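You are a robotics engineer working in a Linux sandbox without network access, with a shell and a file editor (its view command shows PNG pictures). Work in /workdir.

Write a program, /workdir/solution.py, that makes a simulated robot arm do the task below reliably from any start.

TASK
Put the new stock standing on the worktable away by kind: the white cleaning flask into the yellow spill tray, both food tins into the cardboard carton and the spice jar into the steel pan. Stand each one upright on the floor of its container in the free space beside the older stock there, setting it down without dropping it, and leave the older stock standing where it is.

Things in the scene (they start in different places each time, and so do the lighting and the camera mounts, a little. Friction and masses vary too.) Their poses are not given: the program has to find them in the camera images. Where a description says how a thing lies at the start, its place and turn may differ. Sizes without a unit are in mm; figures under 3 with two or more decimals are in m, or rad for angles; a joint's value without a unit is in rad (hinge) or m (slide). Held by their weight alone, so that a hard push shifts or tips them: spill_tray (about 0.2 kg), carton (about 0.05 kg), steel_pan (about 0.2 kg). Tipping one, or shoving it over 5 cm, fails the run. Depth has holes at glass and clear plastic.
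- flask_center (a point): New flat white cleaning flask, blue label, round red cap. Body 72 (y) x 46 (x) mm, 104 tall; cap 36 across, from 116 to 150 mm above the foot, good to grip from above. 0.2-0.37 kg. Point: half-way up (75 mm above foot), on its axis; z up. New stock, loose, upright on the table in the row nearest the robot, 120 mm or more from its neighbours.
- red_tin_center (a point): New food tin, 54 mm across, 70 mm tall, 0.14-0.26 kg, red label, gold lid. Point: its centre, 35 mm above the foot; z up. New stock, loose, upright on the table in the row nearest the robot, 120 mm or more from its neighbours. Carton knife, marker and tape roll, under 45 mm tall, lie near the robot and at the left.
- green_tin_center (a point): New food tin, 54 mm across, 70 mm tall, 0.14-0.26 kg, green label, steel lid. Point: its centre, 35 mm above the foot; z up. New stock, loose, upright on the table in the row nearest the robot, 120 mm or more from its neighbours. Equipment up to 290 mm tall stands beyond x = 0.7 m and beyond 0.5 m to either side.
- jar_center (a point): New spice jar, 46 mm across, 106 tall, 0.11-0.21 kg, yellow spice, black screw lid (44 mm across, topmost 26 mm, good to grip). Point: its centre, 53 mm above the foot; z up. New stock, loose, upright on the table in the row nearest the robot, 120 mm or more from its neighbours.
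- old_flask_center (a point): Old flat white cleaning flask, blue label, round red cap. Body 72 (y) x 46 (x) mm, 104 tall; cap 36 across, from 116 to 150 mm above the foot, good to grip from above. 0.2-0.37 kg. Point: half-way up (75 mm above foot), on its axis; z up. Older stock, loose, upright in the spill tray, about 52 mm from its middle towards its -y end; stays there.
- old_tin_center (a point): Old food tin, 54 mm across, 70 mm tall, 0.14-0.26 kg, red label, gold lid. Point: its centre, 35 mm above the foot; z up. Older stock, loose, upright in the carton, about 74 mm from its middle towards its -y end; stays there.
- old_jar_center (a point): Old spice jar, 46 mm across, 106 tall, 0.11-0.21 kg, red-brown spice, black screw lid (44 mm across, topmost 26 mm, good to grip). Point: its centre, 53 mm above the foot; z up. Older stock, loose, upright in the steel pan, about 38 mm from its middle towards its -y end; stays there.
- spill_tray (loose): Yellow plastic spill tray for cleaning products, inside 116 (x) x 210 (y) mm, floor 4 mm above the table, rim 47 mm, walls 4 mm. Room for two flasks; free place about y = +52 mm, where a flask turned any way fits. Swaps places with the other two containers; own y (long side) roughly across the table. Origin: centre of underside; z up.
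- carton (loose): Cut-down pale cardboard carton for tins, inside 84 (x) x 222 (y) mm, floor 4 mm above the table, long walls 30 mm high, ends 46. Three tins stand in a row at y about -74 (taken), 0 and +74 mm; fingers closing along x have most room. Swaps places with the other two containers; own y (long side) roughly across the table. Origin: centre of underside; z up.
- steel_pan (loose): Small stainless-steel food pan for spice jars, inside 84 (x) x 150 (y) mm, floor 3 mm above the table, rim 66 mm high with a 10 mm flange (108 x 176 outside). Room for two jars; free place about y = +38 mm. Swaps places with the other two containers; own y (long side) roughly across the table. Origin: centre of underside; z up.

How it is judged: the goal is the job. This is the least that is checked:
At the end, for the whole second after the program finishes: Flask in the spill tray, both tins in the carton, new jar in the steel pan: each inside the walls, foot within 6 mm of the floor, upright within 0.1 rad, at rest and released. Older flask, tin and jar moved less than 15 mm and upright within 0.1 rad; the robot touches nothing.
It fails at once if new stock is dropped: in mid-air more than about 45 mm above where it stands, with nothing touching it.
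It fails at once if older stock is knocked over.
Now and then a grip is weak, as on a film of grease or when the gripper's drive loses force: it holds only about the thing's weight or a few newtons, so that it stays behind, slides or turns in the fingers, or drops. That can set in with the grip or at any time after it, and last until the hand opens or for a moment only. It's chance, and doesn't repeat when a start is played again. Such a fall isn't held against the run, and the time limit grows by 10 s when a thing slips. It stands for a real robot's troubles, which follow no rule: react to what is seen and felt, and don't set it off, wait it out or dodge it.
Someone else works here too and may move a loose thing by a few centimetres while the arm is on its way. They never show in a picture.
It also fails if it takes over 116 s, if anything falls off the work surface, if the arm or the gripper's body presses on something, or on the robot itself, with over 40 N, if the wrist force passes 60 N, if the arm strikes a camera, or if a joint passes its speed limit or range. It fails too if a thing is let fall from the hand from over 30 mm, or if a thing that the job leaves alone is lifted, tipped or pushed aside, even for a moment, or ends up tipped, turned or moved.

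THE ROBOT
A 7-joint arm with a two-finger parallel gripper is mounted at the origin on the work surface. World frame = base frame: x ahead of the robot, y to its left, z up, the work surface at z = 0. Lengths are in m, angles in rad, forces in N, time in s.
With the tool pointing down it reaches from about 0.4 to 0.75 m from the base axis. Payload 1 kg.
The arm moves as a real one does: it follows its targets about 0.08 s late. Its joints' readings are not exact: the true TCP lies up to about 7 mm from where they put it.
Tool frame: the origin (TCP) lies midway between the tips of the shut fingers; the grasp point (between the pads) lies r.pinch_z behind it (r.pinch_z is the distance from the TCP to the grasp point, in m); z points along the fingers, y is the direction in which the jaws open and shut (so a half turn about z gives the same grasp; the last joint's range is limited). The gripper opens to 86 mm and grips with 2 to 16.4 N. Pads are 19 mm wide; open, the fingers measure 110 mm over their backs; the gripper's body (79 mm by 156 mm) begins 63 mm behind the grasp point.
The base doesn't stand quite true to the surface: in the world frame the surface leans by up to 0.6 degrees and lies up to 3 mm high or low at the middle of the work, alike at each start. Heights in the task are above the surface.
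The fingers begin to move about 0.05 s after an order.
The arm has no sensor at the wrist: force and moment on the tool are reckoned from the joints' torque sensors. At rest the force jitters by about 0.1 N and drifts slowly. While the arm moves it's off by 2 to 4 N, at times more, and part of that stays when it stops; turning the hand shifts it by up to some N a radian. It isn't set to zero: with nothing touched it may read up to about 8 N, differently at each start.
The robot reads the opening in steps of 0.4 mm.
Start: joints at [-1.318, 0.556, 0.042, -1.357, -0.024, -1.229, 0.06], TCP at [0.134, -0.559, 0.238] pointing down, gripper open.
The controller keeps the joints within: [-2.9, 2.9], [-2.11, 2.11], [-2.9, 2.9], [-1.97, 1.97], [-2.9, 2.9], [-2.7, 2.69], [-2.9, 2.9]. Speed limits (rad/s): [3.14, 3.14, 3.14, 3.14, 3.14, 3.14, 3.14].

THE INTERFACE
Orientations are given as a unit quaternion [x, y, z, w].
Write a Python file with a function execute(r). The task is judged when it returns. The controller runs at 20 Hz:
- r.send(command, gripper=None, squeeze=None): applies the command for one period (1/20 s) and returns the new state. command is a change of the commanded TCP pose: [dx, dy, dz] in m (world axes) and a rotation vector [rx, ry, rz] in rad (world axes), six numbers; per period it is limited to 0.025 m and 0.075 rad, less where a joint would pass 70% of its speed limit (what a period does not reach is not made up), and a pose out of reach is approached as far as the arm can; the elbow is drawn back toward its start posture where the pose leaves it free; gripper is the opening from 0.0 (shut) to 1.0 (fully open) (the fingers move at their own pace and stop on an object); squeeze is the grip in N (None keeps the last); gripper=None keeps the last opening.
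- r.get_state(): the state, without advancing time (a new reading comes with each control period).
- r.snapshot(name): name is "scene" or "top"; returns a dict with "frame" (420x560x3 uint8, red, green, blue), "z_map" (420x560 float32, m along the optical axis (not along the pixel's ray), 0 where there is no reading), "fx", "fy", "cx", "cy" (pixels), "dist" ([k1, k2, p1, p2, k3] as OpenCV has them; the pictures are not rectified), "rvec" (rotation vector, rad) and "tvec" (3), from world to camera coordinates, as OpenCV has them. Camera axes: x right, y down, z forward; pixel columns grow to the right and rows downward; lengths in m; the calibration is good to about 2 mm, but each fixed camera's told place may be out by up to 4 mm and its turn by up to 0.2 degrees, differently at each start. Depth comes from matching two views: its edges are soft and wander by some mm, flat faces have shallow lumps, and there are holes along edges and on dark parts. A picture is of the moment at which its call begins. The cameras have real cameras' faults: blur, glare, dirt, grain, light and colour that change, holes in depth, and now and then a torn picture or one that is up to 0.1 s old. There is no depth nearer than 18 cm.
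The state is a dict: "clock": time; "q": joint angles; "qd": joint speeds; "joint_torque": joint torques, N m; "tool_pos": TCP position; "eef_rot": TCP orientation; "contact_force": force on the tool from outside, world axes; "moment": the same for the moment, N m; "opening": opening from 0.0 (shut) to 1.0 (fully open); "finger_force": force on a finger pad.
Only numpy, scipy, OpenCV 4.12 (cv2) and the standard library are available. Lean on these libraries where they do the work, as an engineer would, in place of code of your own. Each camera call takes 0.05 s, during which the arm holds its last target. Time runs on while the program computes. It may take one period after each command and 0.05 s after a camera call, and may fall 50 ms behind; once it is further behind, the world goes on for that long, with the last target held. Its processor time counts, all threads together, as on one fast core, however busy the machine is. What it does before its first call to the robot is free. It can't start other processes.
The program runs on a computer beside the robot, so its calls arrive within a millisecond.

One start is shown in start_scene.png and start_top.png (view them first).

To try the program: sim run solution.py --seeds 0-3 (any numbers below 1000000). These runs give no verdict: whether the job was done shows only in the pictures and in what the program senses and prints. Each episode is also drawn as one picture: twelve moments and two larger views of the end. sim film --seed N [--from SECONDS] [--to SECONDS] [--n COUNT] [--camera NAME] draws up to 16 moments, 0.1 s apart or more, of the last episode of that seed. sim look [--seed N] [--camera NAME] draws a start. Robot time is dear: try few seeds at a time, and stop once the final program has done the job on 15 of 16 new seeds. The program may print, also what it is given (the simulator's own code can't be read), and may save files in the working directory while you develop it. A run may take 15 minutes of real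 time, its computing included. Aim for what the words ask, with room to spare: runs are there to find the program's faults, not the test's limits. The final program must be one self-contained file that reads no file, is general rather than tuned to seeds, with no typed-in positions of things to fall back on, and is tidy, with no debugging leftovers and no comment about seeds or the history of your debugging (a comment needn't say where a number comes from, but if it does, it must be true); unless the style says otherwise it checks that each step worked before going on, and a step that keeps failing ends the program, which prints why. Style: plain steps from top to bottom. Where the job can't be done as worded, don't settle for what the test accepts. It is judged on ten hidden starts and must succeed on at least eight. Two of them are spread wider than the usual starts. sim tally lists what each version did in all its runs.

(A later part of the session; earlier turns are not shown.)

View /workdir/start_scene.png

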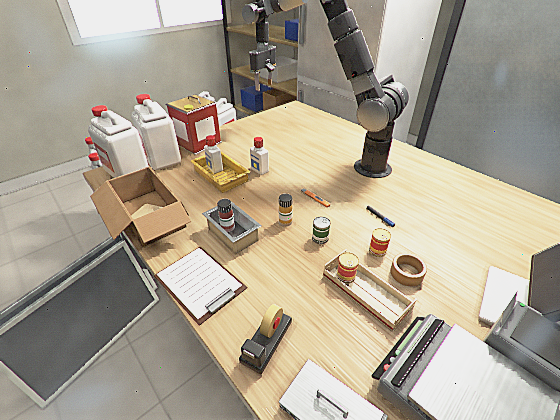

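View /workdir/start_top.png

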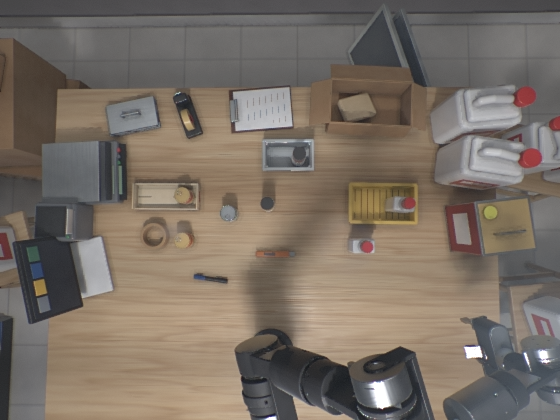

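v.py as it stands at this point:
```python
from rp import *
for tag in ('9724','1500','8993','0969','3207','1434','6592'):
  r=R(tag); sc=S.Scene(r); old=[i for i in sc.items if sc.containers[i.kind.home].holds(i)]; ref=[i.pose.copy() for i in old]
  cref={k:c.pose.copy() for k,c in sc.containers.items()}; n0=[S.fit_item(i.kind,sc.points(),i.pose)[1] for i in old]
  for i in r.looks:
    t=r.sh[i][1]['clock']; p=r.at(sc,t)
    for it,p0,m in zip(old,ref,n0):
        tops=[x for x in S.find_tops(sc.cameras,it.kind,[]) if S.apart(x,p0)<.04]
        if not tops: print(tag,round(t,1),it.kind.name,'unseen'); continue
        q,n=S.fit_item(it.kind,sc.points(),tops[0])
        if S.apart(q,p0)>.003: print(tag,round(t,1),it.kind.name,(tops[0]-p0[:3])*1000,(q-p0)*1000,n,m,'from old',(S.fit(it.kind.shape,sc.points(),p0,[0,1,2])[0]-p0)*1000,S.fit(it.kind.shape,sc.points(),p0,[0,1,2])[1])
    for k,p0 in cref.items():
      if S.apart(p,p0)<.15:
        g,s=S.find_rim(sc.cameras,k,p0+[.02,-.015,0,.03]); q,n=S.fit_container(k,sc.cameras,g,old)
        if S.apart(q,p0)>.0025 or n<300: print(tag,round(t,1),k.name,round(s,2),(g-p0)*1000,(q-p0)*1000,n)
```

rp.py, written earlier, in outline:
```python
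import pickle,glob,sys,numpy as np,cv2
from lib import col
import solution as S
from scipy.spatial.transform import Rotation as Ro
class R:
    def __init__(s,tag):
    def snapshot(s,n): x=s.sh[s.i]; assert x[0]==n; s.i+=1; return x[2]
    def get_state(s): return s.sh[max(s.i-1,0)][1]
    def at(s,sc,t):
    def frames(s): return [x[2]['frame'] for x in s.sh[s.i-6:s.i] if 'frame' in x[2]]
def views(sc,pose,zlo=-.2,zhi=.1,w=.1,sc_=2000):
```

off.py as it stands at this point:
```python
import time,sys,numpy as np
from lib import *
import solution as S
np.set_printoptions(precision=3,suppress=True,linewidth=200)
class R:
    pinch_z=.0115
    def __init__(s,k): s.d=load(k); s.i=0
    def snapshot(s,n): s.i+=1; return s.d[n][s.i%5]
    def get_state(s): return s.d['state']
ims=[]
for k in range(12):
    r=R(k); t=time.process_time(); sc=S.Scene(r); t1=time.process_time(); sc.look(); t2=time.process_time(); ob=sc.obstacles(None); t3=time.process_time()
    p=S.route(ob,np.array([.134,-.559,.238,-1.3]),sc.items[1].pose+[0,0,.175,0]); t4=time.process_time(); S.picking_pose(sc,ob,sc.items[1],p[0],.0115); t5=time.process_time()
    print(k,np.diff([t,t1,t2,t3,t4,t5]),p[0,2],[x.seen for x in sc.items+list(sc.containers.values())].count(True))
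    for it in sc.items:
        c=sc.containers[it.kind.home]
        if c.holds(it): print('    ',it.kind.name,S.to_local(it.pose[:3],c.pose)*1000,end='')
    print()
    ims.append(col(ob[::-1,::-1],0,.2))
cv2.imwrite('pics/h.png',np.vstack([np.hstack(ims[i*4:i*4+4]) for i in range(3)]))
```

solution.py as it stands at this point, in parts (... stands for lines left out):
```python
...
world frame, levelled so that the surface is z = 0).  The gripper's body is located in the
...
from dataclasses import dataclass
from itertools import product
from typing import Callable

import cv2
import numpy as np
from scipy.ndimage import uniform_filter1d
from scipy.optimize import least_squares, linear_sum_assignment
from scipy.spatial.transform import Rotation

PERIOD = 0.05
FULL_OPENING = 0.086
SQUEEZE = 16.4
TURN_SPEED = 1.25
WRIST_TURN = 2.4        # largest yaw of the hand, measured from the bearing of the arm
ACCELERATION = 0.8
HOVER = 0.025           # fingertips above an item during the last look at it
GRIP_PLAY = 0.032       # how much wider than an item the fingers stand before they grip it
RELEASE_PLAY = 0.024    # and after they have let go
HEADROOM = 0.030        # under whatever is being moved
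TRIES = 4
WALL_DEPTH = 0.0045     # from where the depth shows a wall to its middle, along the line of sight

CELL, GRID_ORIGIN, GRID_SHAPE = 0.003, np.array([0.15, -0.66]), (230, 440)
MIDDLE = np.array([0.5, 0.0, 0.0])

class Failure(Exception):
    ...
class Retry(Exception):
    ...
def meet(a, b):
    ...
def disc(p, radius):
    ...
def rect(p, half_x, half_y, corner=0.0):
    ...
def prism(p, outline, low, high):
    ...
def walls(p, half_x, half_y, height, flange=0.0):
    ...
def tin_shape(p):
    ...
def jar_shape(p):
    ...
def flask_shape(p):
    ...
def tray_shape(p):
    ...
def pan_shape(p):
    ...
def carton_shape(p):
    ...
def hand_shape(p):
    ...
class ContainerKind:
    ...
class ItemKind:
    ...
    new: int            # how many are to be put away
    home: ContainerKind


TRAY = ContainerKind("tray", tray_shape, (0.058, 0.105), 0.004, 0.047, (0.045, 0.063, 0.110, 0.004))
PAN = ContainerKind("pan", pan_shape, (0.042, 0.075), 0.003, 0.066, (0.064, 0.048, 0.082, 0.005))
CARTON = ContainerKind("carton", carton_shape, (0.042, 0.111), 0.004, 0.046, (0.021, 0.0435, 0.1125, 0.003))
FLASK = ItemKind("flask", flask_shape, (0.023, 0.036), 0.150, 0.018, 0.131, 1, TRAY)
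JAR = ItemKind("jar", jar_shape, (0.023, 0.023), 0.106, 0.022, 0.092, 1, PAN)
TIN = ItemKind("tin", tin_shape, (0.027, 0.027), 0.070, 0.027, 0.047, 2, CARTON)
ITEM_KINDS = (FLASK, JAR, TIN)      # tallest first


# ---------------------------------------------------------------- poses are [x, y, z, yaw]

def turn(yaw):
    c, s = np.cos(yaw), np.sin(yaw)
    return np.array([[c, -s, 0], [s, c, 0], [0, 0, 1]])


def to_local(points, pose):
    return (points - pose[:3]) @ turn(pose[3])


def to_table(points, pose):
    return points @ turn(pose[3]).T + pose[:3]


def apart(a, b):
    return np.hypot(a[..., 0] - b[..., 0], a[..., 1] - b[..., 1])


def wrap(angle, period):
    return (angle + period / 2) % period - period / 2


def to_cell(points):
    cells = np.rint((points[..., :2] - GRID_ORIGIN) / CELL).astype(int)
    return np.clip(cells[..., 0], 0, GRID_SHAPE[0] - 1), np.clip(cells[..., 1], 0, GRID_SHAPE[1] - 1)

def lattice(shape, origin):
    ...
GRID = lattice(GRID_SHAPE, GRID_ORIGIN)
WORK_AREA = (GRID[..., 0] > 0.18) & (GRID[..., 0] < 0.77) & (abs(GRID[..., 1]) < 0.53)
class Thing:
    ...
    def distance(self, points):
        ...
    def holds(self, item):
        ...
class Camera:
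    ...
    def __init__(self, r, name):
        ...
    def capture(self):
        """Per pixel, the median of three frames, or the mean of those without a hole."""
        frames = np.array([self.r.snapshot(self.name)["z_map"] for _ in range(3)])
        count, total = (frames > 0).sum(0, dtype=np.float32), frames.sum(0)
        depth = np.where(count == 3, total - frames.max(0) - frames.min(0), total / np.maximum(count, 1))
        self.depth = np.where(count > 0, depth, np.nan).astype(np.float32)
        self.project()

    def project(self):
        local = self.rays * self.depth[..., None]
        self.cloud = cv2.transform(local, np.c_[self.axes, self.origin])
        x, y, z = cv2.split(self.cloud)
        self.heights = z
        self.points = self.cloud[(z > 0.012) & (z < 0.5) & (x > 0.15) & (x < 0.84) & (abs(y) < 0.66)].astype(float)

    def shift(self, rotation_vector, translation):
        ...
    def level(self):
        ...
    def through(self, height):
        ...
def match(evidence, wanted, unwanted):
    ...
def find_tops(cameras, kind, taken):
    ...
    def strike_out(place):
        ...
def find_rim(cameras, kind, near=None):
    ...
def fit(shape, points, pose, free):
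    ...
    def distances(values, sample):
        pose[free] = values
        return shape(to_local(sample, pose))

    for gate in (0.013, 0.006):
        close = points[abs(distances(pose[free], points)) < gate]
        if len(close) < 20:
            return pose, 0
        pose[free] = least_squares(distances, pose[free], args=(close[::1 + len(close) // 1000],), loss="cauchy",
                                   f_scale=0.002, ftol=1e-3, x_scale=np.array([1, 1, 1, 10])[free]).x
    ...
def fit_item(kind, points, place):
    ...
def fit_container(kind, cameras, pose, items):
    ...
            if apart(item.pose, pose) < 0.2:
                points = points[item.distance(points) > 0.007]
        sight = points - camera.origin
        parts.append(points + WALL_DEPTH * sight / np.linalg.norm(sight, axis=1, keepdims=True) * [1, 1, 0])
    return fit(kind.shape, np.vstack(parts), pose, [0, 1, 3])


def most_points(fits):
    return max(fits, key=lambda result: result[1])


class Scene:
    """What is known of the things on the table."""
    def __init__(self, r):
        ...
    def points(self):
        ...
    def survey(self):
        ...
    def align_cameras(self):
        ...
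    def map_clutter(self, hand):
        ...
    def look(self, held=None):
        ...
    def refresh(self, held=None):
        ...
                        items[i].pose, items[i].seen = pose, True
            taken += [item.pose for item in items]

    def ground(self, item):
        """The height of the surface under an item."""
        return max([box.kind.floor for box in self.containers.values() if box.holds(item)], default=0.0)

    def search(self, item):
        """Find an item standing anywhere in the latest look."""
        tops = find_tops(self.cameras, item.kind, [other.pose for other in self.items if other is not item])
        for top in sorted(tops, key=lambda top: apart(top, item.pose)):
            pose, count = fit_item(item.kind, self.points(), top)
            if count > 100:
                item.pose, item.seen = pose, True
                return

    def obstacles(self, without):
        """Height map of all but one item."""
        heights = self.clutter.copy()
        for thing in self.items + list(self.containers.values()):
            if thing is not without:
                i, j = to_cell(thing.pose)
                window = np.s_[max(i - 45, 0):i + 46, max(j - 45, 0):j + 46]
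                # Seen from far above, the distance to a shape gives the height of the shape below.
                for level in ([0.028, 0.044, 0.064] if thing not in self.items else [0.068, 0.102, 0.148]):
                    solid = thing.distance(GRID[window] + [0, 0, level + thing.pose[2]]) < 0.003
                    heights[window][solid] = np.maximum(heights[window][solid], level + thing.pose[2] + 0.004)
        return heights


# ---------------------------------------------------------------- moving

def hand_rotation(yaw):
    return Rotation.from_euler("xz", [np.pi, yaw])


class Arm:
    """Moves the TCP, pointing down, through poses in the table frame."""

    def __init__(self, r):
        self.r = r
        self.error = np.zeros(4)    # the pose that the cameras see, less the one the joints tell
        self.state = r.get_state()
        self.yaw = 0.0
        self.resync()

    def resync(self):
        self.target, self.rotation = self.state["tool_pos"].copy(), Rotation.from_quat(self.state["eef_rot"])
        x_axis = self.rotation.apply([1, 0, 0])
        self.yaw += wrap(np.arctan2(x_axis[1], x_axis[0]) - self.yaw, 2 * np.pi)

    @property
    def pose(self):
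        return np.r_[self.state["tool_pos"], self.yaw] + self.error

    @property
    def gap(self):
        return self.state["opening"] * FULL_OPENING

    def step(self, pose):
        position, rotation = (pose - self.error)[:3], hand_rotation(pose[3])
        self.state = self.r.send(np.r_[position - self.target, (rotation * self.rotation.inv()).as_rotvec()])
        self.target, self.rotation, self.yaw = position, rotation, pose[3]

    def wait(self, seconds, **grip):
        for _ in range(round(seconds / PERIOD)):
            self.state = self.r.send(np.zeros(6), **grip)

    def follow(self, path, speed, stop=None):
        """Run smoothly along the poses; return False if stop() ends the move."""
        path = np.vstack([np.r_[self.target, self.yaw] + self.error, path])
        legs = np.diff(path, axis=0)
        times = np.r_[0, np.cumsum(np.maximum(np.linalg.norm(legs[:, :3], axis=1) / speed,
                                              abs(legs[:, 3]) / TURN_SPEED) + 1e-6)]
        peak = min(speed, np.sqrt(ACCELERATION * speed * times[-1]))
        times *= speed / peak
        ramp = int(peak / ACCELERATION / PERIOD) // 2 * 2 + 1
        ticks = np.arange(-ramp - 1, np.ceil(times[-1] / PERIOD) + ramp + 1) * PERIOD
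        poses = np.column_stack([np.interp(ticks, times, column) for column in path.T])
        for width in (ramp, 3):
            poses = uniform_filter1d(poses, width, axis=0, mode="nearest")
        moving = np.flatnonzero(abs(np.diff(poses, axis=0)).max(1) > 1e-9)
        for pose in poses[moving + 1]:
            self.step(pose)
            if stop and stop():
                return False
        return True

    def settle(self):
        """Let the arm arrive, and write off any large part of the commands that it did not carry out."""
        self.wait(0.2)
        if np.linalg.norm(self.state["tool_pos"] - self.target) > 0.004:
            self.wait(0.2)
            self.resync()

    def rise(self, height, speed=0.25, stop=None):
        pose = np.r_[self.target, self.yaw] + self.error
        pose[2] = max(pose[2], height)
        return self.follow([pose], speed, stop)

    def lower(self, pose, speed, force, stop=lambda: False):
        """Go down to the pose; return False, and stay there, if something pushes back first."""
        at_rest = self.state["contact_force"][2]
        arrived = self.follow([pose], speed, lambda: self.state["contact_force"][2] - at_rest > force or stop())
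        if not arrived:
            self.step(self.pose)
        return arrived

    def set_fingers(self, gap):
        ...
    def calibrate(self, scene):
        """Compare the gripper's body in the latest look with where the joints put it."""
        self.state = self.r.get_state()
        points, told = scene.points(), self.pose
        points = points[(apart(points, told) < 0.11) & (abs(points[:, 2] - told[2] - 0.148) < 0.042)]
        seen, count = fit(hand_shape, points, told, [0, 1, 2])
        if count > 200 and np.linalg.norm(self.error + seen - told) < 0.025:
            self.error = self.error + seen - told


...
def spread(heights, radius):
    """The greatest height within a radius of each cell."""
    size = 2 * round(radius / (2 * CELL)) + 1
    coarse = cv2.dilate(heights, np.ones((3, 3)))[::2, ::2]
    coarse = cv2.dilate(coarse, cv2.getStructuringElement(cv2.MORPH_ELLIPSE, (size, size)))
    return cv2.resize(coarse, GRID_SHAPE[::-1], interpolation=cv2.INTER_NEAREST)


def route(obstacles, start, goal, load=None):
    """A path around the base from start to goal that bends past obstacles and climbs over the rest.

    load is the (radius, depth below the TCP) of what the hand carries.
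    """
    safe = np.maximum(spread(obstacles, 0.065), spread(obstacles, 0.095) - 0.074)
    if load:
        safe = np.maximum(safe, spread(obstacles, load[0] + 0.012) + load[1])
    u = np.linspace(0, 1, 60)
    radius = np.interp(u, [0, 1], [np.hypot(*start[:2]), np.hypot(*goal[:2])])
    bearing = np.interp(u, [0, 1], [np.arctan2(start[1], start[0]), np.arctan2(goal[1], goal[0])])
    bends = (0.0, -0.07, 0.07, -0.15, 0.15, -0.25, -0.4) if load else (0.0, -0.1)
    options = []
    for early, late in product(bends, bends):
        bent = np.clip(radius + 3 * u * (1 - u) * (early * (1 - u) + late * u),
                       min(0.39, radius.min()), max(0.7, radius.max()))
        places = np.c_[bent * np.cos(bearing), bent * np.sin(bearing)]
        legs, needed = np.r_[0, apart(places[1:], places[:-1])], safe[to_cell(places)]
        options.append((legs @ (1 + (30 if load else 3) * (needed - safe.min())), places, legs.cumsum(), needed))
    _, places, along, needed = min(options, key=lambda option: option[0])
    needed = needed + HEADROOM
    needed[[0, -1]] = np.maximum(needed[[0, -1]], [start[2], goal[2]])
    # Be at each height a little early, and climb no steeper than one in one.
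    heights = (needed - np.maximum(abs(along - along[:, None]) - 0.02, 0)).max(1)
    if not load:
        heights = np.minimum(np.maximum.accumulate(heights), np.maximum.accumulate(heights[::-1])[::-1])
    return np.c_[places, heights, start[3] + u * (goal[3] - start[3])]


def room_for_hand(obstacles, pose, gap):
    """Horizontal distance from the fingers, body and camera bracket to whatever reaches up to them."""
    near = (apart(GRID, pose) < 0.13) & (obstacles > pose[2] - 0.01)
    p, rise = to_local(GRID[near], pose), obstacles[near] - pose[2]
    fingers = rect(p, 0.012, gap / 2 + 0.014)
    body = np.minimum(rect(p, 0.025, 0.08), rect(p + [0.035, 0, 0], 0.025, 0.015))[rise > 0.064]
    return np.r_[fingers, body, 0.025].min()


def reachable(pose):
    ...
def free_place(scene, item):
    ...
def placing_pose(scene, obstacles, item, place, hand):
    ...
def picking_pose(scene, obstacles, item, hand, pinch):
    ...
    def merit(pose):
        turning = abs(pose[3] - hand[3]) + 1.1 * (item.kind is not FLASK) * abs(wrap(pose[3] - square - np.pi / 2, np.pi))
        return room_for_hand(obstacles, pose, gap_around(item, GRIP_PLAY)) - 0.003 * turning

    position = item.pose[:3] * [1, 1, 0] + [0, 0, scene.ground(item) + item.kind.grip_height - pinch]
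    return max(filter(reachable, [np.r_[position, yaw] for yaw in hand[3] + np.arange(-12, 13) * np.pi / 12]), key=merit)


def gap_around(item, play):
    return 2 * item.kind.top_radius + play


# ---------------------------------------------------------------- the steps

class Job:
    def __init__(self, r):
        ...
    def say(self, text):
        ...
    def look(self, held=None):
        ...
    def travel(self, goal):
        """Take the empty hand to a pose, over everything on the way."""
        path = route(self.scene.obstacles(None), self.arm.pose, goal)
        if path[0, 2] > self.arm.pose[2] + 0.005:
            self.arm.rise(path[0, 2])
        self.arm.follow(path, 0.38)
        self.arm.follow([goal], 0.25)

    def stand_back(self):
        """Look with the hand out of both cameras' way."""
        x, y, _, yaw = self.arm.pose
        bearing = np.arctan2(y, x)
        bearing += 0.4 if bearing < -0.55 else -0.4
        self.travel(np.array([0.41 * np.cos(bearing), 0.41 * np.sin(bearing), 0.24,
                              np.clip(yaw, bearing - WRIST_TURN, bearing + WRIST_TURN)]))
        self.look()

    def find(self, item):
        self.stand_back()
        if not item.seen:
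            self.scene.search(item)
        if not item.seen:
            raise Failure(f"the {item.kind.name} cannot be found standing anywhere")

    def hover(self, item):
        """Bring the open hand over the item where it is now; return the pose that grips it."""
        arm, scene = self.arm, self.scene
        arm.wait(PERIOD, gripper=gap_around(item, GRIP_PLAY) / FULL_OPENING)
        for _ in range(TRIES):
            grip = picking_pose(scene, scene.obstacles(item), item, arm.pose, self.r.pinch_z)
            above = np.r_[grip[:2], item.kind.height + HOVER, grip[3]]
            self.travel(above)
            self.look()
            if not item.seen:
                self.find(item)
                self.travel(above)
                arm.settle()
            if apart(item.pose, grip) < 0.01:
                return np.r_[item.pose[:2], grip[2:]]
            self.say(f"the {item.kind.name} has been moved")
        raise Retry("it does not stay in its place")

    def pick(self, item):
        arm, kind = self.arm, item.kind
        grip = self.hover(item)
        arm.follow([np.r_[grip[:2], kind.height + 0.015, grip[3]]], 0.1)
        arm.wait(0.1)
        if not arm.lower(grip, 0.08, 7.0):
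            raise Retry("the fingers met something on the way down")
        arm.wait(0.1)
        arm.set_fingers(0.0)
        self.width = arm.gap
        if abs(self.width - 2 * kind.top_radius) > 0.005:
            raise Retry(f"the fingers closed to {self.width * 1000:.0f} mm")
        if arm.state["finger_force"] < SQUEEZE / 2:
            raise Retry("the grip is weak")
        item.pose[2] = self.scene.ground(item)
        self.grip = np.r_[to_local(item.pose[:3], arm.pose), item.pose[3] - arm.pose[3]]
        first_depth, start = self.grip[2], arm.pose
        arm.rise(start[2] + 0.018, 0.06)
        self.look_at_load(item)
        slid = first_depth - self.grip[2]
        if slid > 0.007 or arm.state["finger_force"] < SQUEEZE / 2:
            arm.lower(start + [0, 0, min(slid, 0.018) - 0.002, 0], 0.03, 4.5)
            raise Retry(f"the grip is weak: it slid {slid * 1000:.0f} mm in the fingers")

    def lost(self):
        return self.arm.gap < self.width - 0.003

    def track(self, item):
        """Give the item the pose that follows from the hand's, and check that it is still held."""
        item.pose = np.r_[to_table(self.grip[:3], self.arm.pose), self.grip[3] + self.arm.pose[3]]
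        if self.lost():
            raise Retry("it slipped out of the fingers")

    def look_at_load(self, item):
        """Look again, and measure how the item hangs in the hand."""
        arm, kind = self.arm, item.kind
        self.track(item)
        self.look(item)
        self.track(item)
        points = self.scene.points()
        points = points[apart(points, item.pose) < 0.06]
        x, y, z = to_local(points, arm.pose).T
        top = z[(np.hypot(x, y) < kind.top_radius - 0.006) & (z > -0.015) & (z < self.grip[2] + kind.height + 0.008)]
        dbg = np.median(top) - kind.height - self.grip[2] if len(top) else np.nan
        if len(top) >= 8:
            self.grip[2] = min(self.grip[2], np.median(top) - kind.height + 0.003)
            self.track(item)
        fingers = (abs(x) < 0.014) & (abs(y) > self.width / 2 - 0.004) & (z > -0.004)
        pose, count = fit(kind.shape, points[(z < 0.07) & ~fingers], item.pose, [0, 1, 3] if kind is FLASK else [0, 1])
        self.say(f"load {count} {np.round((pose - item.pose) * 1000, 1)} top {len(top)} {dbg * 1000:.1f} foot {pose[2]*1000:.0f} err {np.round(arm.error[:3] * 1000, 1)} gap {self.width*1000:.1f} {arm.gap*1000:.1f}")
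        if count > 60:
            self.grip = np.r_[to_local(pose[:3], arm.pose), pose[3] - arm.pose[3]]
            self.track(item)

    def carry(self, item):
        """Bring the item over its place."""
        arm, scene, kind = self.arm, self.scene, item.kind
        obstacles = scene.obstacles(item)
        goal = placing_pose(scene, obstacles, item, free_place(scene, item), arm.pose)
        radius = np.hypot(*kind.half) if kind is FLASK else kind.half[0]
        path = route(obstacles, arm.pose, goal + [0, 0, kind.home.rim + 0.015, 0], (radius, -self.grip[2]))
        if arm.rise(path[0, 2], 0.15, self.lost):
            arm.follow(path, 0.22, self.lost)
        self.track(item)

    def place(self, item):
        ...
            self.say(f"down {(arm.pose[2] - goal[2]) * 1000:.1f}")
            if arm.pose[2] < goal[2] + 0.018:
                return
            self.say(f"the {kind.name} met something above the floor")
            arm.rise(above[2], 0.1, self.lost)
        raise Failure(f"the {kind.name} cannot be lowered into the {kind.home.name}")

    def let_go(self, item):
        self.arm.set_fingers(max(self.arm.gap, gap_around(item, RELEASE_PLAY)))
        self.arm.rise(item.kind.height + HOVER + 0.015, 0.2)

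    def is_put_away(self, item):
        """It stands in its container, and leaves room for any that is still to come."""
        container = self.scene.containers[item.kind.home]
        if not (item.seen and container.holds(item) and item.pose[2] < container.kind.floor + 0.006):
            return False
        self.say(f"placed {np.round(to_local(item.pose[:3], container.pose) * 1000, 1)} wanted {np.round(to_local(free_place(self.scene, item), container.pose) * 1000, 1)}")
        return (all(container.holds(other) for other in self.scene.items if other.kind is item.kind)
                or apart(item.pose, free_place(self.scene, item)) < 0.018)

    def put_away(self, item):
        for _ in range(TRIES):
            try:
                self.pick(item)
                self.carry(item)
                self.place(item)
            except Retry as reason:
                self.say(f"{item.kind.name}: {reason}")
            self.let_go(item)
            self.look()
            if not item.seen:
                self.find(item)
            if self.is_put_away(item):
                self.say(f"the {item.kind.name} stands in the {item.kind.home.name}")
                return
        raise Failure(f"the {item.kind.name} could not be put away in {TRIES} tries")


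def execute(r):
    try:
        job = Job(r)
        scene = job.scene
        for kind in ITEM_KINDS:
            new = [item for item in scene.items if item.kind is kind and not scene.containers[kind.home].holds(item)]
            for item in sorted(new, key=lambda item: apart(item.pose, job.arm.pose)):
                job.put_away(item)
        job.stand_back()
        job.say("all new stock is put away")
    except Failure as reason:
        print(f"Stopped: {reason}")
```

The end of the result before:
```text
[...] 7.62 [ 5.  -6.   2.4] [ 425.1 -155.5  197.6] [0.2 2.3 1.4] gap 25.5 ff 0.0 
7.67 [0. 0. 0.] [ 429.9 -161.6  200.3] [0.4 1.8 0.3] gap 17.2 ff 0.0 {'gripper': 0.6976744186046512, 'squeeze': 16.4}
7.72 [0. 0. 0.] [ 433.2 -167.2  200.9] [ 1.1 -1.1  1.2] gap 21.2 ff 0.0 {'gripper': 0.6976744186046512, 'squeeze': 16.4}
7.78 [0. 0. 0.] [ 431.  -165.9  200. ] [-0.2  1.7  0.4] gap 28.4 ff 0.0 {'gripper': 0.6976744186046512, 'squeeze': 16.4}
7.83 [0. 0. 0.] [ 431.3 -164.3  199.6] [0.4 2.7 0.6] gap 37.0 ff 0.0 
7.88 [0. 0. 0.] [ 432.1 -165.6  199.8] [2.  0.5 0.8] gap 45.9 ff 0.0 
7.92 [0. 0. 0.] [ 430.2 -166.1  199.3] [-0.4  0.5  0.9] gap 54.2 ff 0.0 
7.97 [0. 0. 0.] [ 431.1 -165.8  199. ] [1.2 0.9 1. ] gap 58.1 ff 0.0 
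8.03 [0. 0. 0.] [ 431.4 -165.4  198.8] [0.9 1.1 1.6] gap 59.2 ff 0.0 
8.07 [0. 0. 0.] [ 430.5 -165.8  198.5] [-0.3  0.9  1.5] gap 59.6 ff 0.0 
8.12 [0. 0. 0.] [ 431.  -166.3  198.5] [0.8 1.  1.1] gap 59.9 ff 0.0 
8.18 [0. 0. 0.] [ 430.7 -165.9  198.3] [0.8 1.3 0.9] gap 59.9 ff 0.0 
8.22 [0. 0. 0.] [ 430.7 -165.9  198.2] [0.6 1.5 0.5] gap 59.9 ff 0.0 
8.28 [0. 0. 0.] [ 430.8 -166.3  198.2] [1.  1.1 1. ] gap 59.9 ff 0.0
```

```bash
cd /workdir; cat > v.py <<'E'
exec(open('off.py').read().split('ims=[]')[0])
np.set_printoptions(precision=0)
ims=[]
for k in range(0,12):
    r=R(k); sc=S.Scene(r); c=sc.cameras[1]; f=r.d['scene'][0]['frame']; g=cv2.cvtColor(f,cv2.COLOR_RGB2GRAY); row=[]
    for it in sc.items:
        if it.kind is S.FLASK or sc.containers[it.kind.home].holds(it): continue
        L=S.to_local(c.cloud,it.pose); m=(abs(S.disc(L,it.kind.half[0]))<.004)&(L[...,2]>0.003)&(L[...,2]<it.kind.height-.003)
        u=L[m][:,2]/it.kind.height; v=g[m]
        print(k,it.kind.name,np.array([np.median(v[(u>a)&(u<a+.1)]) if ((u>a)&(u<a+.1)).any() else -1 for a in np.arange(0,1,.1)]),round(v[u<.5].mean()-v[u>.5].mean()))
        q=c.matrix@(c.axes.T@(it.pose[:3]+[0,0,.04]-c.origin)); uu,vv=(q[:2]/q[2]).astype(int); row.append(cv2.resize(f[vv-20:vv+20,uu-15:uu+15,::-1],(150,200),interpolation=cv2.INTER_CUBIC))
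    ims.append(np.vstack(row))
cv2.imwrite('pics/v.png',np.hstack(ims))
E
OMP_NUM_THREADS=1 python3 v.py 2>&1 | grep -v -i warn
```

View /workdir/pics/v.png

```text
0 jar [ 78.  88. 108. 132.  96.  97.  84.  94.  31.  38.] 34
0 tin [ 42.  84.  98. 147.  45.  45.  50.  62.  98.  77.] 23
0 tin [106. 123.  90. 168.  93.  64.  70.  85. 138. 101.] 24
1 jar [ -1.  -1. 177. 142. 119.  83.  74.  76.  32.  33.] 84
1 tin [ 79.  81.  87. 122.  48.  56.  58.  92.  78.  78.] 13
1 tin [133. 116. 108. 115.  70.  53.  55.  52.  68.  77.] 33
2 jar [ 89.  84. 112. 132.  94. 122.  85.  86.  37.  40.] 35
2 tin [ 72.  86.  91.  96.  67.  64.  62. 101.  65.  81.] 8
2 tin [ 65.  89. 124. 140.  38.  60.  52.  93.  67. 101.] 16
3 jar [106. 109. 118. 156. 100. 105. 108.  97.  26.  48.] 33
3 tin [ 79.  80. 101. 180.  56.  60.  72.  68.  82.  64.] 27
3 tin [114. 112.  91. 127.  66.  78.  74.  75. 116. 108.] 15
4 jar [ 78.  90. 109. 124.  93.  98.  93.  88.  40.  34.] 27
4 tin [ 88.  82.  82. 125.  58.  56.  64.  82.  77. 123.] 9
4 tin [ 71.  63. 126. 147.  43.  54.  60.  85.  76.  62.] 27
5 jar [117. 102. 135. 176. 110. 105. 114. 100.  52.  38.] 43
5 tin [106.  93. 122. 137.  56.  69.  63.  72.  96. 112.] 15
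5 tin [ 91. 100. 110. 183.  84.  62.  62.  74.  67.  67.] 31
6 jar [ 93.  78. 107. 120.  79.  82.  88.  79.  38.  32.] 28
6 tin [ 88. 100. 110. 130.  80.  66.  72.  77. 110.  94.] 22
6 tin [ 85.  68. 116. 142.  46.  63.  62.  67. 142.  72.] 17
7 jar [122.  84. 120. 146.  87.  91. 106.  71.  26.  38.] 41
7 tin [ 57.  90. 109. 156.  56.  61.  61.  76.  56.  72.] 22
7 tin [107.  98.  90. 125.  59.  72.  70.  76.  79. 100.] 13
8 jar [ 87.  74. 102. 107.  86.  80.  73.  74.  28.  42.] 30
8 tin [102.  82.  94. 120.  52.  53.  53.  60.  59.  63.] 26
8 tin [ 72.  82.  92. 111.  53.  59.  59.  64.  86.  72.] 12
9 jar [ 78.  81.  98. 126.  90.  89.  84.  54.  22.  24.] 33
9 tin [ 92.  90.  85. 116.  54.  60.  59.  62.  82.  66.] 31
9 tin [ 79.  84.  83. 108.  49.  57.  48.  58.  94. 111.] 13
10 jar [ 91.  93. 102. 120.  91.  97.  88.  90.  26.  33.] 28
10 tin [ 97.  89.  83. 140.  58.  62.  61.  74. 102.  85.] 21
10 tin [ 61.  70. 118. 136.  38.  54.  50.  84.  66.  74.] 23
11 jar [ 71.  66.  90. 102.  84.  93.  73.  72.  33.  32.] 20
11 tin [ 65.  70.  94. 108.  42.  46.  46.  53.  72.  58.] 14
11 tin [ 82.  72. 104. 118.  52.  68.  64.  76.  65.  82.] 6
```

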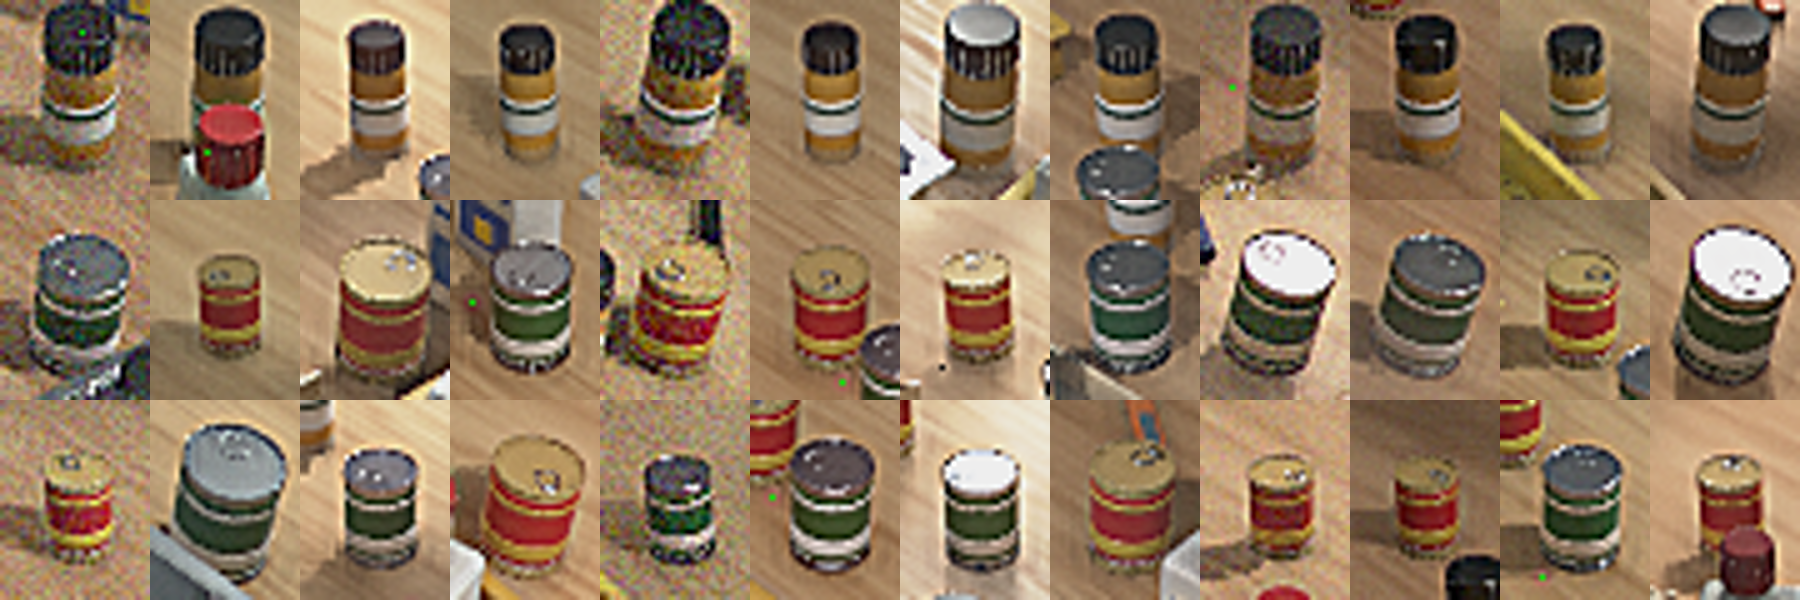

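```bash
cd /workdir; cp solution.py v2.py; python3 - <<'E'
s=open('solution.py').read()
def sub(a,b,new):
    global s
    i=s.index(a); j=s.index(b,i) if b else len(s); s=s[:i]+new+s[j:]
def rep(a,b):
    global s
    assert s.count(a)==1,(a,s.count(a)); s=s.replace(a,b)
rep("from scipy.spatial.transform","from scipy.sparse import csr_array\nfrom scipy.sparse.csgraph import dijkstra\nfrom scipy.spatial.transform")
rep("HEADROOM = 0.030 ","HEADROOM = 0.025 ")
rep("TRIES = 4\n","MOST_PITCH = 1.36       # of the hand, while it stands a fallen item up\nTRIES = 5\n")
rep("    new: int ","    dark: tuple         # a band of heights that is darker than the same band upside down\n    new: int ")
rep("0.131, 1, TRAY","0.131, (0.120, 0.148), 1, TRAY");rep("0.092, 1, PAN","0.092, (0.083, 0.103), 1, PAN");rep("0.047, 2, CARTON","0.047, (0.043, 0.055), 2, CARTON")
sub("# ---------------------------------------------------------------- poses","def apart",'''# ---------------------------------------------------------------- poses
# A pose is [x, y, z, yaw].  What is not upright adds a pitch, and then a spin about its own axis.

def turn(yaw):
    c, s = np.cos(yaw), np.sin(yaw)
    return np.array([[c, -s, 0], [s, c, 0], [0, 0, 1]])


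def axes_of(pose):
    return turn(pose[3]) if len(pose) == 4 else Rotation.from_euler("ZYZ", np.r_[pose[3:], 0][:3]).as_matrix()


def to_local(points, pose):
    return (points - pose[:3]) @ axes_of(pose)


def to_table(points, pose):
    return points @ axes_of(pose).T + pose[:3]


''')
sub("        frames = np.array([self.r.snapshot","        count, total",'''        shots = [self.r.snapshot(self.name) for _ in range(3)]
        self.grey = cv2.cvtColor(shots[1]["frame"], cv2.COLOR_RGB2GRAY)
        frames = np.array([shot["z_map"] for shot in shots])
''')
rep("        self.points = self.cloud[(z > 0.012) & (z < 0.5) & (x > 0.15) & (x < 0.84) & (abs(y) < 0.66)].astype(float)\n",
"        raised = (z > 0.012) & (z < 0.5) & (x > 0.15) & (x < 0.84) & (abs(y) < 0.66)\n        self.points, self.shades = self.cloud[raised].astype(float), self.grey[raised]\n")
rep("np.array([1, 1, 1, 10])[free]","np.array([1, 1, 1, 10, 10, 10])[free]")
rep("def most_points(",'''def fit_fallen(kind, points, blob):
    """The pose of an item that lies or leans where the blob of points seen from above is."""
    centre = blob.mean(0) - [0, 0, 0.7 * kind.half[0]]
    along = np.linalg.svd(blob - blob.mean(0), full_matrices=False)[2][0]
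    heading = np.arctan2(along[1], along[0])
    slope = np.arctan2(np.hypot(*along[:2]), along[2])
    starts = [(heading, slope, 0), (heading + np.pi, np.pi - slope, 0)]
    starts += [(yaw, pitch, np.pi / 2) for yaw, pitch, _ in starts] if kind is FLASK else \\
              [(heading + yaw, pitch, 0) for yaw in np.arange(4) * np.pi / 2 for pitch in (0.7, np.pi / 2)]
    fits = []
    for angles in starts:
        pose = np.r_[to_table(np.array([0, 0, -0.45 * kind.height]), np.r_[centre, angles]), angles]
        for _ in range(2):
            pose, count = fit(kind.shape, points, pose, list(range(6 if kind is FLASK else 5)))
        fits.append((pose, count))
    return most_points(fits)


def most_points(''')
sub("    def search(","    def obstacles",'''    def search(self, item):
        """Find an item standing anywhere in the latest look."""
        tops = find_tops(self.cameras, item.kind, [other.pose for other in self.items if other is not item])
        for top in sorted(tops, key=lambda top: apart(top, item.pose)):
            pose, count = fit_item(item.kind, self.points(), top)
            blob = self.unexplained(self.cameras[0].points, item)
            blob = blob[apart(blob, pose) < 0.07]
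            if count > 100 and np.mean(abs(item.kind.shape(to_local(blob, pose))) < 0.008) > 0.75:
                item.pose, item.seen = pose, True
                return

    def unexplained(self, points, item):
        """The points that belong to nothing but, perhaps, this item."""
        clutter = cv2.dilate(self.clutter, np.ones((5, 5)))
        points = points[(points[:, 2] < 0.17) & (points[:, 2] > clutter[to_cell(points)] + 0.012)
                        & WORK_AREA[to_cell(points)]]
        for thing in self.items + list(self.containers.values()):
            if thing is not item:
                points = points[thing.distance(points) > 0.008]
        return points

    def search_fallen(self, item):
        """The pose of an item that is lying or leaning somewhere in the latest look, or None."""
        kind = item.kind
        blob = self.unexplained(self.cameras[0].points, item)
        mask = np.zeros(GRID_SHAPE, np.uint8)
        mask[to_cell(blob)] = 1
        mask = cv2.morphologyEx(cv2.dilate(mask, np.ones((3, 3))), cv2.MORPH_OPEN, np.ones((7, 7)))
        labels = cv2.connectedComponents(mask)[1][to_cell(blob)]
        sizes = np.bincount(labels, weights=labels > 0, minlength=1)
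        if sizes.max() < 100:
            return None
        blob = blob[labels == sizes.argmax()]
        points = self.unexplained(self.points(), item)
        pose, count = fit_fallen(kind, points[apart(points, blob.mean(0)) < 0.11], blob)
        if count < 0.7 * len(blob):
            return None
        contrast = 0.0
        for camera in self.cameras:
            p = to_local(camera.points, pose)
            on = abs(kind.shape(p)) < 0.004
            dark, light = (camera.shades[on & (z > kind.dark[0]) & (z < kind.dark[1])]
                           for z in (p[:, 2], kind.height - p[:, 2]))
            if min(len(dark), len(light)) >= 10:
                contrast += np.median(light) - np.median(dark)
        if contrast < 0 and kind is not FLASK:
            pose = np.r_[to_table(np.array([0, 0, kind.height]), pose), pose[3], pose[4] + np.pi, 0]
        return pose

''')
sub("def hand_rotation","    @property\n    def gap",'''class Arm:
    """Moves the TCP through poses in the table frame.  With no pitch the fingers point down."""

    def __init__(self, r):
        self.r = r
        self.error = np.zeros(5)    # the pose that the cameras see, less the one the joints tell
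        self.command = np.zeros(5)
        self.state = r.get_state()
        self.resync()

    def resync(self):
        self.rotation = Rotation.from_quat(self.state["eef_rot"])
        x, y, _ = self.rotation.apply([0, 1, 0])
        self.command[:3] = self.state["tool_pos"]
        self.command[3] += wrap(np.arctan2(x, -y) - self.command[3], 2 * np.pi)

    @property
    def pose(self):
        return np.r_[self.state["tool_pos"] + self.error[:3], self.command[3]]

''')
sub("    def step(","    def wait",'''    def step(self, pose):
        command, rotation = pose - self.error, Rotation.from_euler("xyz", [np.pi, pose[4], pose[3]])
        self.state = self.r.send(np.r_[command[:3] - self.command[:3], (rotation * self.rotation.inv()).as_rotvec()])
        self.command, self.rotation = command, rotation

''')
sub("        path = np.vstack([np.r_[self.target","        peak =",'''        path = np.vstack([self.command + self.error, [np.r_[pose, 0][:5] for pose in path]])
        legs = np.diff(path, axis=0)
        times = np.r_[0, np.cumsum(np.maximum(np.linalg.norm(legs[:, :3], axis=1) / speed,
                                              abs(legs[:, 3:]) @ [1, 1.6] / TURN_SPEED) + 1e-6)]
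''')
rep('''self.state["tool_pos"] - self.target)''','''self.state["tool_pos"] - self.command[:3])''')
rep("        pose = np.r_[self.target, self.yaw] + self.error\n","        pose = self.command + self.error\n")
rep("            self.step(self.pose)\n","            self.step(np.r_[self.pose, self.command[4]])\n")
rep('''        if count > 200 and np.linalg.norm(self.error + seen - told) < 0.025:
            self.error = self.error + seen - told
''','''        error = self.error + np.r_[seen - told, 0]
        if count > 200 and np.linalg.norm(error) < 0.025:
            self.error = error
''')
sub("def route(","def room_for_hand",'''def cheapest_path(cost, start, goal):
    """Places along the cheapest way over a map of cost per length, smoothed."""
    cost, places = cost[::4, ::4], GRID[::4, ::4, :2].reshape(-1, 2)
    nodes = np.arange(cost.size).reshape(cost.shape)
    inner = nodes[2:-2, 2:-2].ravel()
    steps = [(0, 1), (1, 0), (1, 1), (1, -1), (1, 2), (1, -2), (2, 1), (2, -1)]
    a, b = np.tile(inner, len(steps)), np.concatenate([inner + i * cost.shape[1] + j for i, j in steps])
    graph = csr_array((apart(places[a], places[b]) * (cost.flat[a] + cost.flat[b]), (a, b)), (cost.size, cost.size))
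    first, last = (inner[apart(places[inner], end).argmin()] for end in (start, goal))
    towards_goal = dijkstra(graph, directed=False, indices=last, return_predecessors=True)[1]
    way = [first]
    while way[-1] != last:
        way.append(towards_goal[way[-1]])
    way = np.vstack([[start[:2]] * 3, places[way[1:-1]], [goal[:2]] * 3])
    way = np.column_stack([np.interp(np.arange(0, len(way) - 0.9, 1 / 3), range(len(way)), column) for column in way.T])
    return uniform_filter1d(way, 13, axis=0, mode="nearest")


def route(obstacles, start, goal, load=None):
    """A path from start to goal that goes around obstacles where it can and climbs over the rest.

    load is the (radius, depth below the TCP, height) of what the hand carries.  A load is kept low
    and over bare table, where it does least harm if it slips.
    """
    safe = np.maximum(spread(obstacles, 0.065), spread(obstacles, 0.095) - 0.074)
    if load:
        radius, depth, height = load
        safe = np.maximum(safe, np.maximum(spread(obstacles, radius + 0.008) + depth, height + 0.008 - HEADROOM))
    too_near = np.maximum(0.39 - disc(GRID, 0), 0)
    climb = (safe + spread(safe, 0.018)) / 2 - safe.min()
    places = cheapest_path(1 + 300 * too_near + (40 if load else 2) * climb, start, goal)
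    along = np.r_[0, apart(places[1:], places[:-1]).cumsum()]
    needed = safe[to_cell(places)] + HEADROOM
    needed[[0, -1]] = np.maximum(needed[[0, -1]], [start[2], goal[2]])
    # Be at each height a little early, and climb no steeper than one in one.
    heights = (needed - np.maximum(abs(along - along[:, None]) - 0.02, 0)).max(1)
    if not load:
        heights = np.minimum(np.maximum.accumulate(heights), np.maximum.accumulate(heights[::-1])[::-1])
    return np.c_[places, heights, np.interp(along + 1e-6, [0, along[-1] + 1e-6], [start[3], goal[3]])]


''')
rep("def gap_around(",'''def fallen_grip(obstacles, kind, lying, hand, pinch):
    """The pose that grips a fallen item across its axis from above, and the width it has there."""
    axes = axes_of(lying)
    heading = np.arctan2(axes[1, 2], axes[0, 2])
    across = abs(turn(heading)[:, 1] @ axes)[:2]
    body = 2 * (across @ kind.half if kind is FLASK else kind.half[0])
    options = []
    for (height, width, bonus), yaw in product([(0.62 * kind.height, body, 0.004), (0.5 * kind.height, body, 0.002),
                                                (kind.grip_height, 2 * kind.top_radius, 0.0)],
                                               heading + np.arange(-3, 4) * np.pi):
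        pose = np.r_[to_table(np.array([0, 0, height]), lying) - [0, 0, pinch], yaw]
        pose[2] = max(pose[2], 0.01)
        if reachable(pose) and width < FULL_OPENING - 0.01:
            room = room_for_hand(obstacles, pose, min(width + 0.02, FULL_OPENING))
            options.append((min(room, 0.008) + bonus * (room > 0) - 0.0002 * abs(yaw - hand[3]), pose, width))
    merit, pose, width = max(options, key=lambda option: option[0])
    if merit < -0.004 or not 0.33 < np.hypot(*pose[:2]) < 0.78:
        raise Failure(f"the fallen {kind.name} lies where the hand cannot grip it")
    return pose, width


def standing_place(obstacles, hand, pitch, height):
    """A bare spot with room beside it for the pitched hand and the wrist; [x, y, height, yaw]."""
    cells, tops = GRID[obstacles > 0], obstacles[obstacles > 0]
    options = []
    for radius, bearing, skew in product((0.41, 0.46, 0.51), np.arange(-1.1, 1.11, 0.1), (-1.57, -1.3, 1.3, 1.57)):
        pose = np.array([radius * np.cos(bearing), radius * np.sin(bearing), height, bearing + skew])
        wrist = to_table(np.array([0, 0, 0.33]), np.r_[pose, pitch])
        if min(pose[0], wrist[0]) > 0.22 and 0.43 < np.hypot(*wrist[:2]) < 0.68:
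            x, y, _ = to_local(cells, pose).T
            back = x * np.sign(pitch)
            in_the_way = tops > height - 0.08 + 0.2 * np.maximum(back, 0)
            room = meet(abs(back - 0.2) - 0.2, abs(y) - 0.09)[in_the_way].min(initial=1)
            room = min(room, np.hypot(x, y).min(initial=1) - 0.075, 0.03)
            options.append((room - 0.01 * apart(pose, hand) - 0.003 * abs(pose[3] - hand[3]), room, pose))
    _, room, pose = max(options, key=lambda option: option[0])
    if room < 0:
        raise Failure("there is no room to stand a fallen item up")
    return pose


def gap_around(''')
sub("    def stand_back(","    def hover(",'''    def stand_back(self):
        """Look with the arm out of both cameras' way."""
        x, y, _, yaw = self.arm.pose
        bearing = np.arctan2(y, x)
        bearing = max(bearing - 0.8, -1.0) if bearing > -0.4 else bearing + 0.8
        self.travel(np.array([0.42 * np.cos(bearing), 0.42 * np.sin(bearing), 0.24,
                              np.clip(yaw, bearing - WRIST_TURN, bearing + WRIST_TURN)]))
        self.look()

    def find(self, item):
        """Find an item that is not where it should be, and stand it up if it has fallen over."""
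        for _ in range(2):
            self.stand_back()
            if not item.seen:
                self.scene.search(item)
            if item.seen:
                return
            lying = self.scene.search_fallen(item)
            if lying is not None:
                self.say(f"the {item.kind.name} has fallen over {np.round(lying,3)}")
                self.stand_up(item, lying)
                return
        raise Failure(f"the {item.kind.name} cannot be found")

    def stand_up(self, item, lying):
        """Grip a fallen item from above, pitch the hand until it is upright, and stand it on the table."""
        arm, scene, kind = self.arm, self.scene, item.kind
        obstacles = scene.obstacles(item)
        grip, width = fallen_grip(obstacles, kind, lying, arm.pose, self.r.pinch_z)
        gap = min(width + 0.02, FULL_OPENING)
        item.pose[:2] = grip[:2]
        arm.wait(PERIOD, gripper=gap / FULL_OPENING)
        self.travel(grip + [0, 0, 0.075, 0])
        self.look(item)
        self.take(grip, width)
        arm.rise(0.16 + kind.height / 2 + HEADROOM, 0.12, self.lost)

        # It may have swung in the fingers: measure how it hangs.
        lying = np.r_[lying[:3] + arm.pose[:3] - grip[:3], lying[3:]]
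        self.look(item)
        self.check_held()
        points = scene.points()
        points = to_local(points[apart(points, arm.pose) < 0.16], arm.pose)
        points = points[(points[:, 2] > -0.14) & (points[:, 2] < 0.07) & ~self.on_fingers(points)]
        pinch = np.array([0, 0, self.r.pinch_z])
        held = Rotation.from_matrix(turn(-arm.pose[3]) @ axes_of(lying))
        foot = to_local(lying[:3], arm.pose)
        swings = [Rotation.from_euler("y", angle) for angle in np.arange(-1.5, 1.51, 0.05)]
        swing = max(swings, key=lambda swing: (abs(kind.shape(
            (swing * held).inv().apply(points - pinch - swing.apply(foot - pinch)))) < 0.005).sum())
        axis, foot = (swing * held).apply([0, 0, 1]), pinch + swing.apply(foot - pinch)
        lean = np.arctan2(axis[0], axis[2])
        pitch = np.clip(-lean, -MOST_PITCH, MOST_PITCH)
        foot = Rotation.from_euler("y", pitch).apply(foot)
        height = max(kind.half) * abs(np.sin(lean + pitch)) - foot[2]
        self.say(f"swing {swing.as_rotvec()[1]:.2f} lean {lean:.2f} foot {np.round(foot,3)}")

        spot = standing_place(obstacles, arm.pose, pitch, height)
        high = np.r_[spot[:2], arm.pose[2], spot[3]]
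        path = route(obstacles, arm.pose, high, (0.1, 0.0, 0.0))
        path[:, 2] = np.maximum(path[:, 2], high[2])
        arm.follow(path, 0.2, self.lost)
        self.check_held()
        arm.follow([np.r_[high, pitch]], 0.2)
        arm.wait(0.2)
        self.say(f"spot {np.round(spot,3)} q {np.round(arm.state['q'],2)}")
        if arm.lower(np.r_[spot + [0, 0, 0.025, 0], pitch], 0.1, 8.0):
            arm.wait(0.15)
            arm.lower(np.r_[spot - [0, 0, 0.012, 0], pitch], 0.025, 4.5)
        self.say(f"at {np.round(arm.pose,3)} q {np.round(arm.state['q'],2)}")
        item.pose = np.r_[to_table(foot, arm.pose), 0]
        arm.set_fingers(FULL_OPENING)
        arm.wait(0.4)
        back = to_table(np.array([0, 0, 0.06]), np.r_[arm.pose, pitch])
        arm.follow([np.r_[back, spot[3], pitch]], 0.1)
        arm.rise(kind.height + 0.06, 0.2)
        arm.follow([np.r_[spot[:2], kind.height + 0.06, spot[3]]], 0.2)
        self.look()
        if not item.seen:
            raise Retry("it did not stay upright")

''')
sub("            if not item.seen:\n                self.find(item)\n                self.travel(above)","            if apart(item.pose, grip)",'''            if not item.seen:
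                self.find(item)
                self.travel(above)
                arm.settle()
''')
sub("    def pick(","        item.pose[2] = self.scene.ground",'''    def take(self, grip, width):
        """Lower the open fingers to the gripping pose and close them on something of this width."""
        arm = self.arm
        arm.follow([np.r_[grip[:2], min(arm.pose[2], grip[2] + 0.05), grip[3]]], 0.1)
        arm.wait(0.1)
        if not arm.lower(grip, 0.08, 7.0):
            raise Retry("the fingers met something on the way down")
        arm.wait(0.1)
        arm.set_fingers(0.0)
        self.width = arm.gap
        if abs(self.width - width) > 0.006:
            raise Retry(f"the fingers closed to {self.width * 1000:.0f} mm")
        if arm.state["finger_force"] < SQUEEZE / 2:
            raise Retry("the grip is weak")

    def pick(self, item):
        """Grip the item, lift it a little, and see that it has come along."""
        arm = self.arm
        self.take(self.hover(item), 2 * item.kind.top_radius)
''')
sub("    def track(","    def look_at_load",'''    def check_held(self):
        if self.lost():
            raise Retry("it slipped out of the fingers")

    def on_fingers(self, points):
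        """Which of these points, given in the hand's frame, lie on the fingers."""
        x, y, z = points.T
        return (abs(x) < 0.014) & (abs(y) > self.width / 2 - 0.004) & (z > -0.004)

    def track(self, item):
        """Give the item the pose that follows from the hand's, and check that it is still held."""
        item.pose = np.r_[to_table(self.grip[:3], self.arm.pose), self.grip[3] + self.arm.pose[3]]
        self.check_held()

''')
rep("        x, y, z = to_local(points, arm.pose).T\n        top = z[(np.hypot(x, y) < kind.top_radius - 0.006)","        in_hand = to_local(points, arm.pose)\n        z = in_hand[:, 2]\n        top = z[(disc(in_hand, kind.top_radius) < -0.006)")
rep("        fingers = (abs(x) < 0.014) & (abs(y) > self.width / 2 - 0.004) & (z > -0.004)\n        pose, count = fit(kind.shape, points[(z < 0.07) & ~fingers],","        points = points[(z < 0.07) & ~self.on_fingers(in_hand)]\n        pose, count = fit(kind.shape, points,")
rep("goal + [0, 0, kind.home.rim + 0.015, 0], (radius, -self.grip[2]))","goal + [0, 0, kind.home.rim + 0.015, 0],\n                     (radius, -self.grip[2], kind.height))")
rep("arm.follow(path, 0.22, self.lost)","arm.follow(path, 0.2, self.lost)")
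sub("    def let_go(","    def is_put_away",'''    def let_go(self, item):
        """Open the fingers, unless they are open already, and lift them clear."""
        arm = self.arm
        if arm.state["finger_force"] > 0.5 or arm.gap < 2 * item.kind.top_radius:
            arm.set_fingers(min(max(arm.gap, 2 * item.kind.top_radius) + RELEASE_PLAY, FULL_OPENING))
        arm.rise(item.kind.height + HOVER + 0.015, 0.2)

''')
sub("    def put_away(",None,'''    def put_away(self, item):
        kind = item.kind
        for attempt in range(TRIES + 1):
            try:
                if not item.seen:
                    self.find(item)
                if self.is_put_away(item):
                    self.say(f"the {kind.name} stands in the {kind.home.name}")
                    return
                if attempt == TRIES:
                    break
                self.pick(item)
                self.carry(item)
                self.place(item)
            except Retry as reason:
                self.say(f"{kind.name}: {reason}")
            self.let_go(item)
            self.look()
        raise Failure(f"the {kind.name} could not be put away in {TRIES} tries")


def execute(r):
    try:
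        job = Job(r)
        scene = job.scene
        new = [item for item in scene.items if not scene.containers[item.kind.home].holds(item)]
        for kind in ITEM_KINDS:
            for item in sorted(new, key=lambda item: apart(item.pose, job.arm.pose)):
                if item.kind is kind:
                    job.put_away(item)
        job.stand_back()
        for item in new:
            if not job.is_put_away(item):
                job.put_away(item)
        job.say("all new stock is put away")
    except Failure as reason:
        print(f"Stopped: {reason}")
''')
open('solution.py','w').write(s)
E
cat > v.py <<'E'
from rp import *
import time
np.set_printoptions(precision=3)
ims=[]
for tag,kinds in (('1441',[S.JAR]),('8782',[S.FLASK,S.JAR]),('9011',[S.FLASK])):
    r=R(tag); sc=S.Scene(r); new=[i for i in sc.items if not sc.containers[i.kind.home].holds(i)]
    p=r.at(sc,999); 
    for it in new: sc.search(it) if it.kind not in kinds else None
    for it in new:
        if it.kind in kinds: it.pose[:2]=[.2,.6]
    sc.refresh()
    for it in new: sc.search(it) if it.kind not in kinds else None
    for it in new:
        if it.kind not in kinds: continue
        it.seen=False; sc.search(it); t=time.time(); ly=sc.search_fallen(it); print(tag,it.kind.name,it.seen,ly,time.time()-t)
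        if ly is None: continue
        ob=sc.obstacles(it); print('  axis',S.axes_of(ly)[:,2])
        try:
            g,w=S.fallen_grip(ob,it.kind,ly,p,.0115); print('  grip',g,w,S.room_for_hand(ob,g,w+.02)); t=time.time()
            print('  spot',[S.standing_place(ob,g,x,.08) for x in (1.36,-1.36)],time.time()-t)
        except S.Failure as e: print(e)
        ims.append(views(sc,ly,-.03,.17))
        if it.kind is S.FLASK: it.pose=ly
cv2.imwrite('pics/v.png',np.vstack(ims))
exec(open('off.py').read().split('ims=[]')[0]); ims=[]
for k in range(12):
    sc=S.Scene(R(k)); im=col(sc.obstacles(None)[::-1,::-1],0,.2); out=[]
    for it in sc.items:
        if sc.containers[it.kind.home].holds(it): continue
        ob=sc.obstacles(it); d=it.kind.grip_height-.0115; pl=S.free_place(sc,it); t=time.time()
        p=S.route(ob,it.pose*[1,1,0,0]+[0,0,d+.018,0],np.r_[pl+[0,0,d+it.kind.home.rim+.015],0],(np.hypot(*it.kind.half) if it.kind is S.FLASK else it.kind.half[0],d,it.kind.height))
        out.append(f'{it.kind.name} {(p[:,2].max()-d)*1000:.0f} {(p[-1,2]-d)*1000:.0f} L{S.apart(p[1:],p[:-1]).sum():.2f}')
        i,j=S.to_cell(p); cv2.polylines(im,[np.c_[439-j,229-i].astype(np.int32)],False,(255,255,255)); it.pose[:3]=pl
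    print(k,out,round(time.time()-t,3)); ims.append(im)
cv2.imwrite('pics/h.png',np.vstack([np.hstack(ims[i*4:i*4+4]) for i in range(3)]))
E
OMP_NUM_THREADS=1 python3 v.py
```

```text
Traceback (most recent call last):
  File "/workdir/v.py", line 6, in <module>
    r=R(tag); sc=S.Scene(r); new=[i for i in sc.items if not sc.containers[i.kind.home].holds(i)]
                 ~~~~~~~^^^
  File "/workdir/solution.py", line 366, in __init__
    self.cameras = [Camera(r, "top"), Camera(r, "scene")]
                    ~~~~~~^^^^^^^^^^
  File "/workdir/solution.py", line 206, in __init__
    self.capture()
    ~~~~~~~~~~~~^^
  File "/workdir/solution.py", line 212, in capture
    self.grey = cv2.cvtColor(shots[1]["frame"], cv2.COLOR_RGB2GRAY)
                             ~~~~~~~~^^^^^^^^^
KeyError: 'frame'
```

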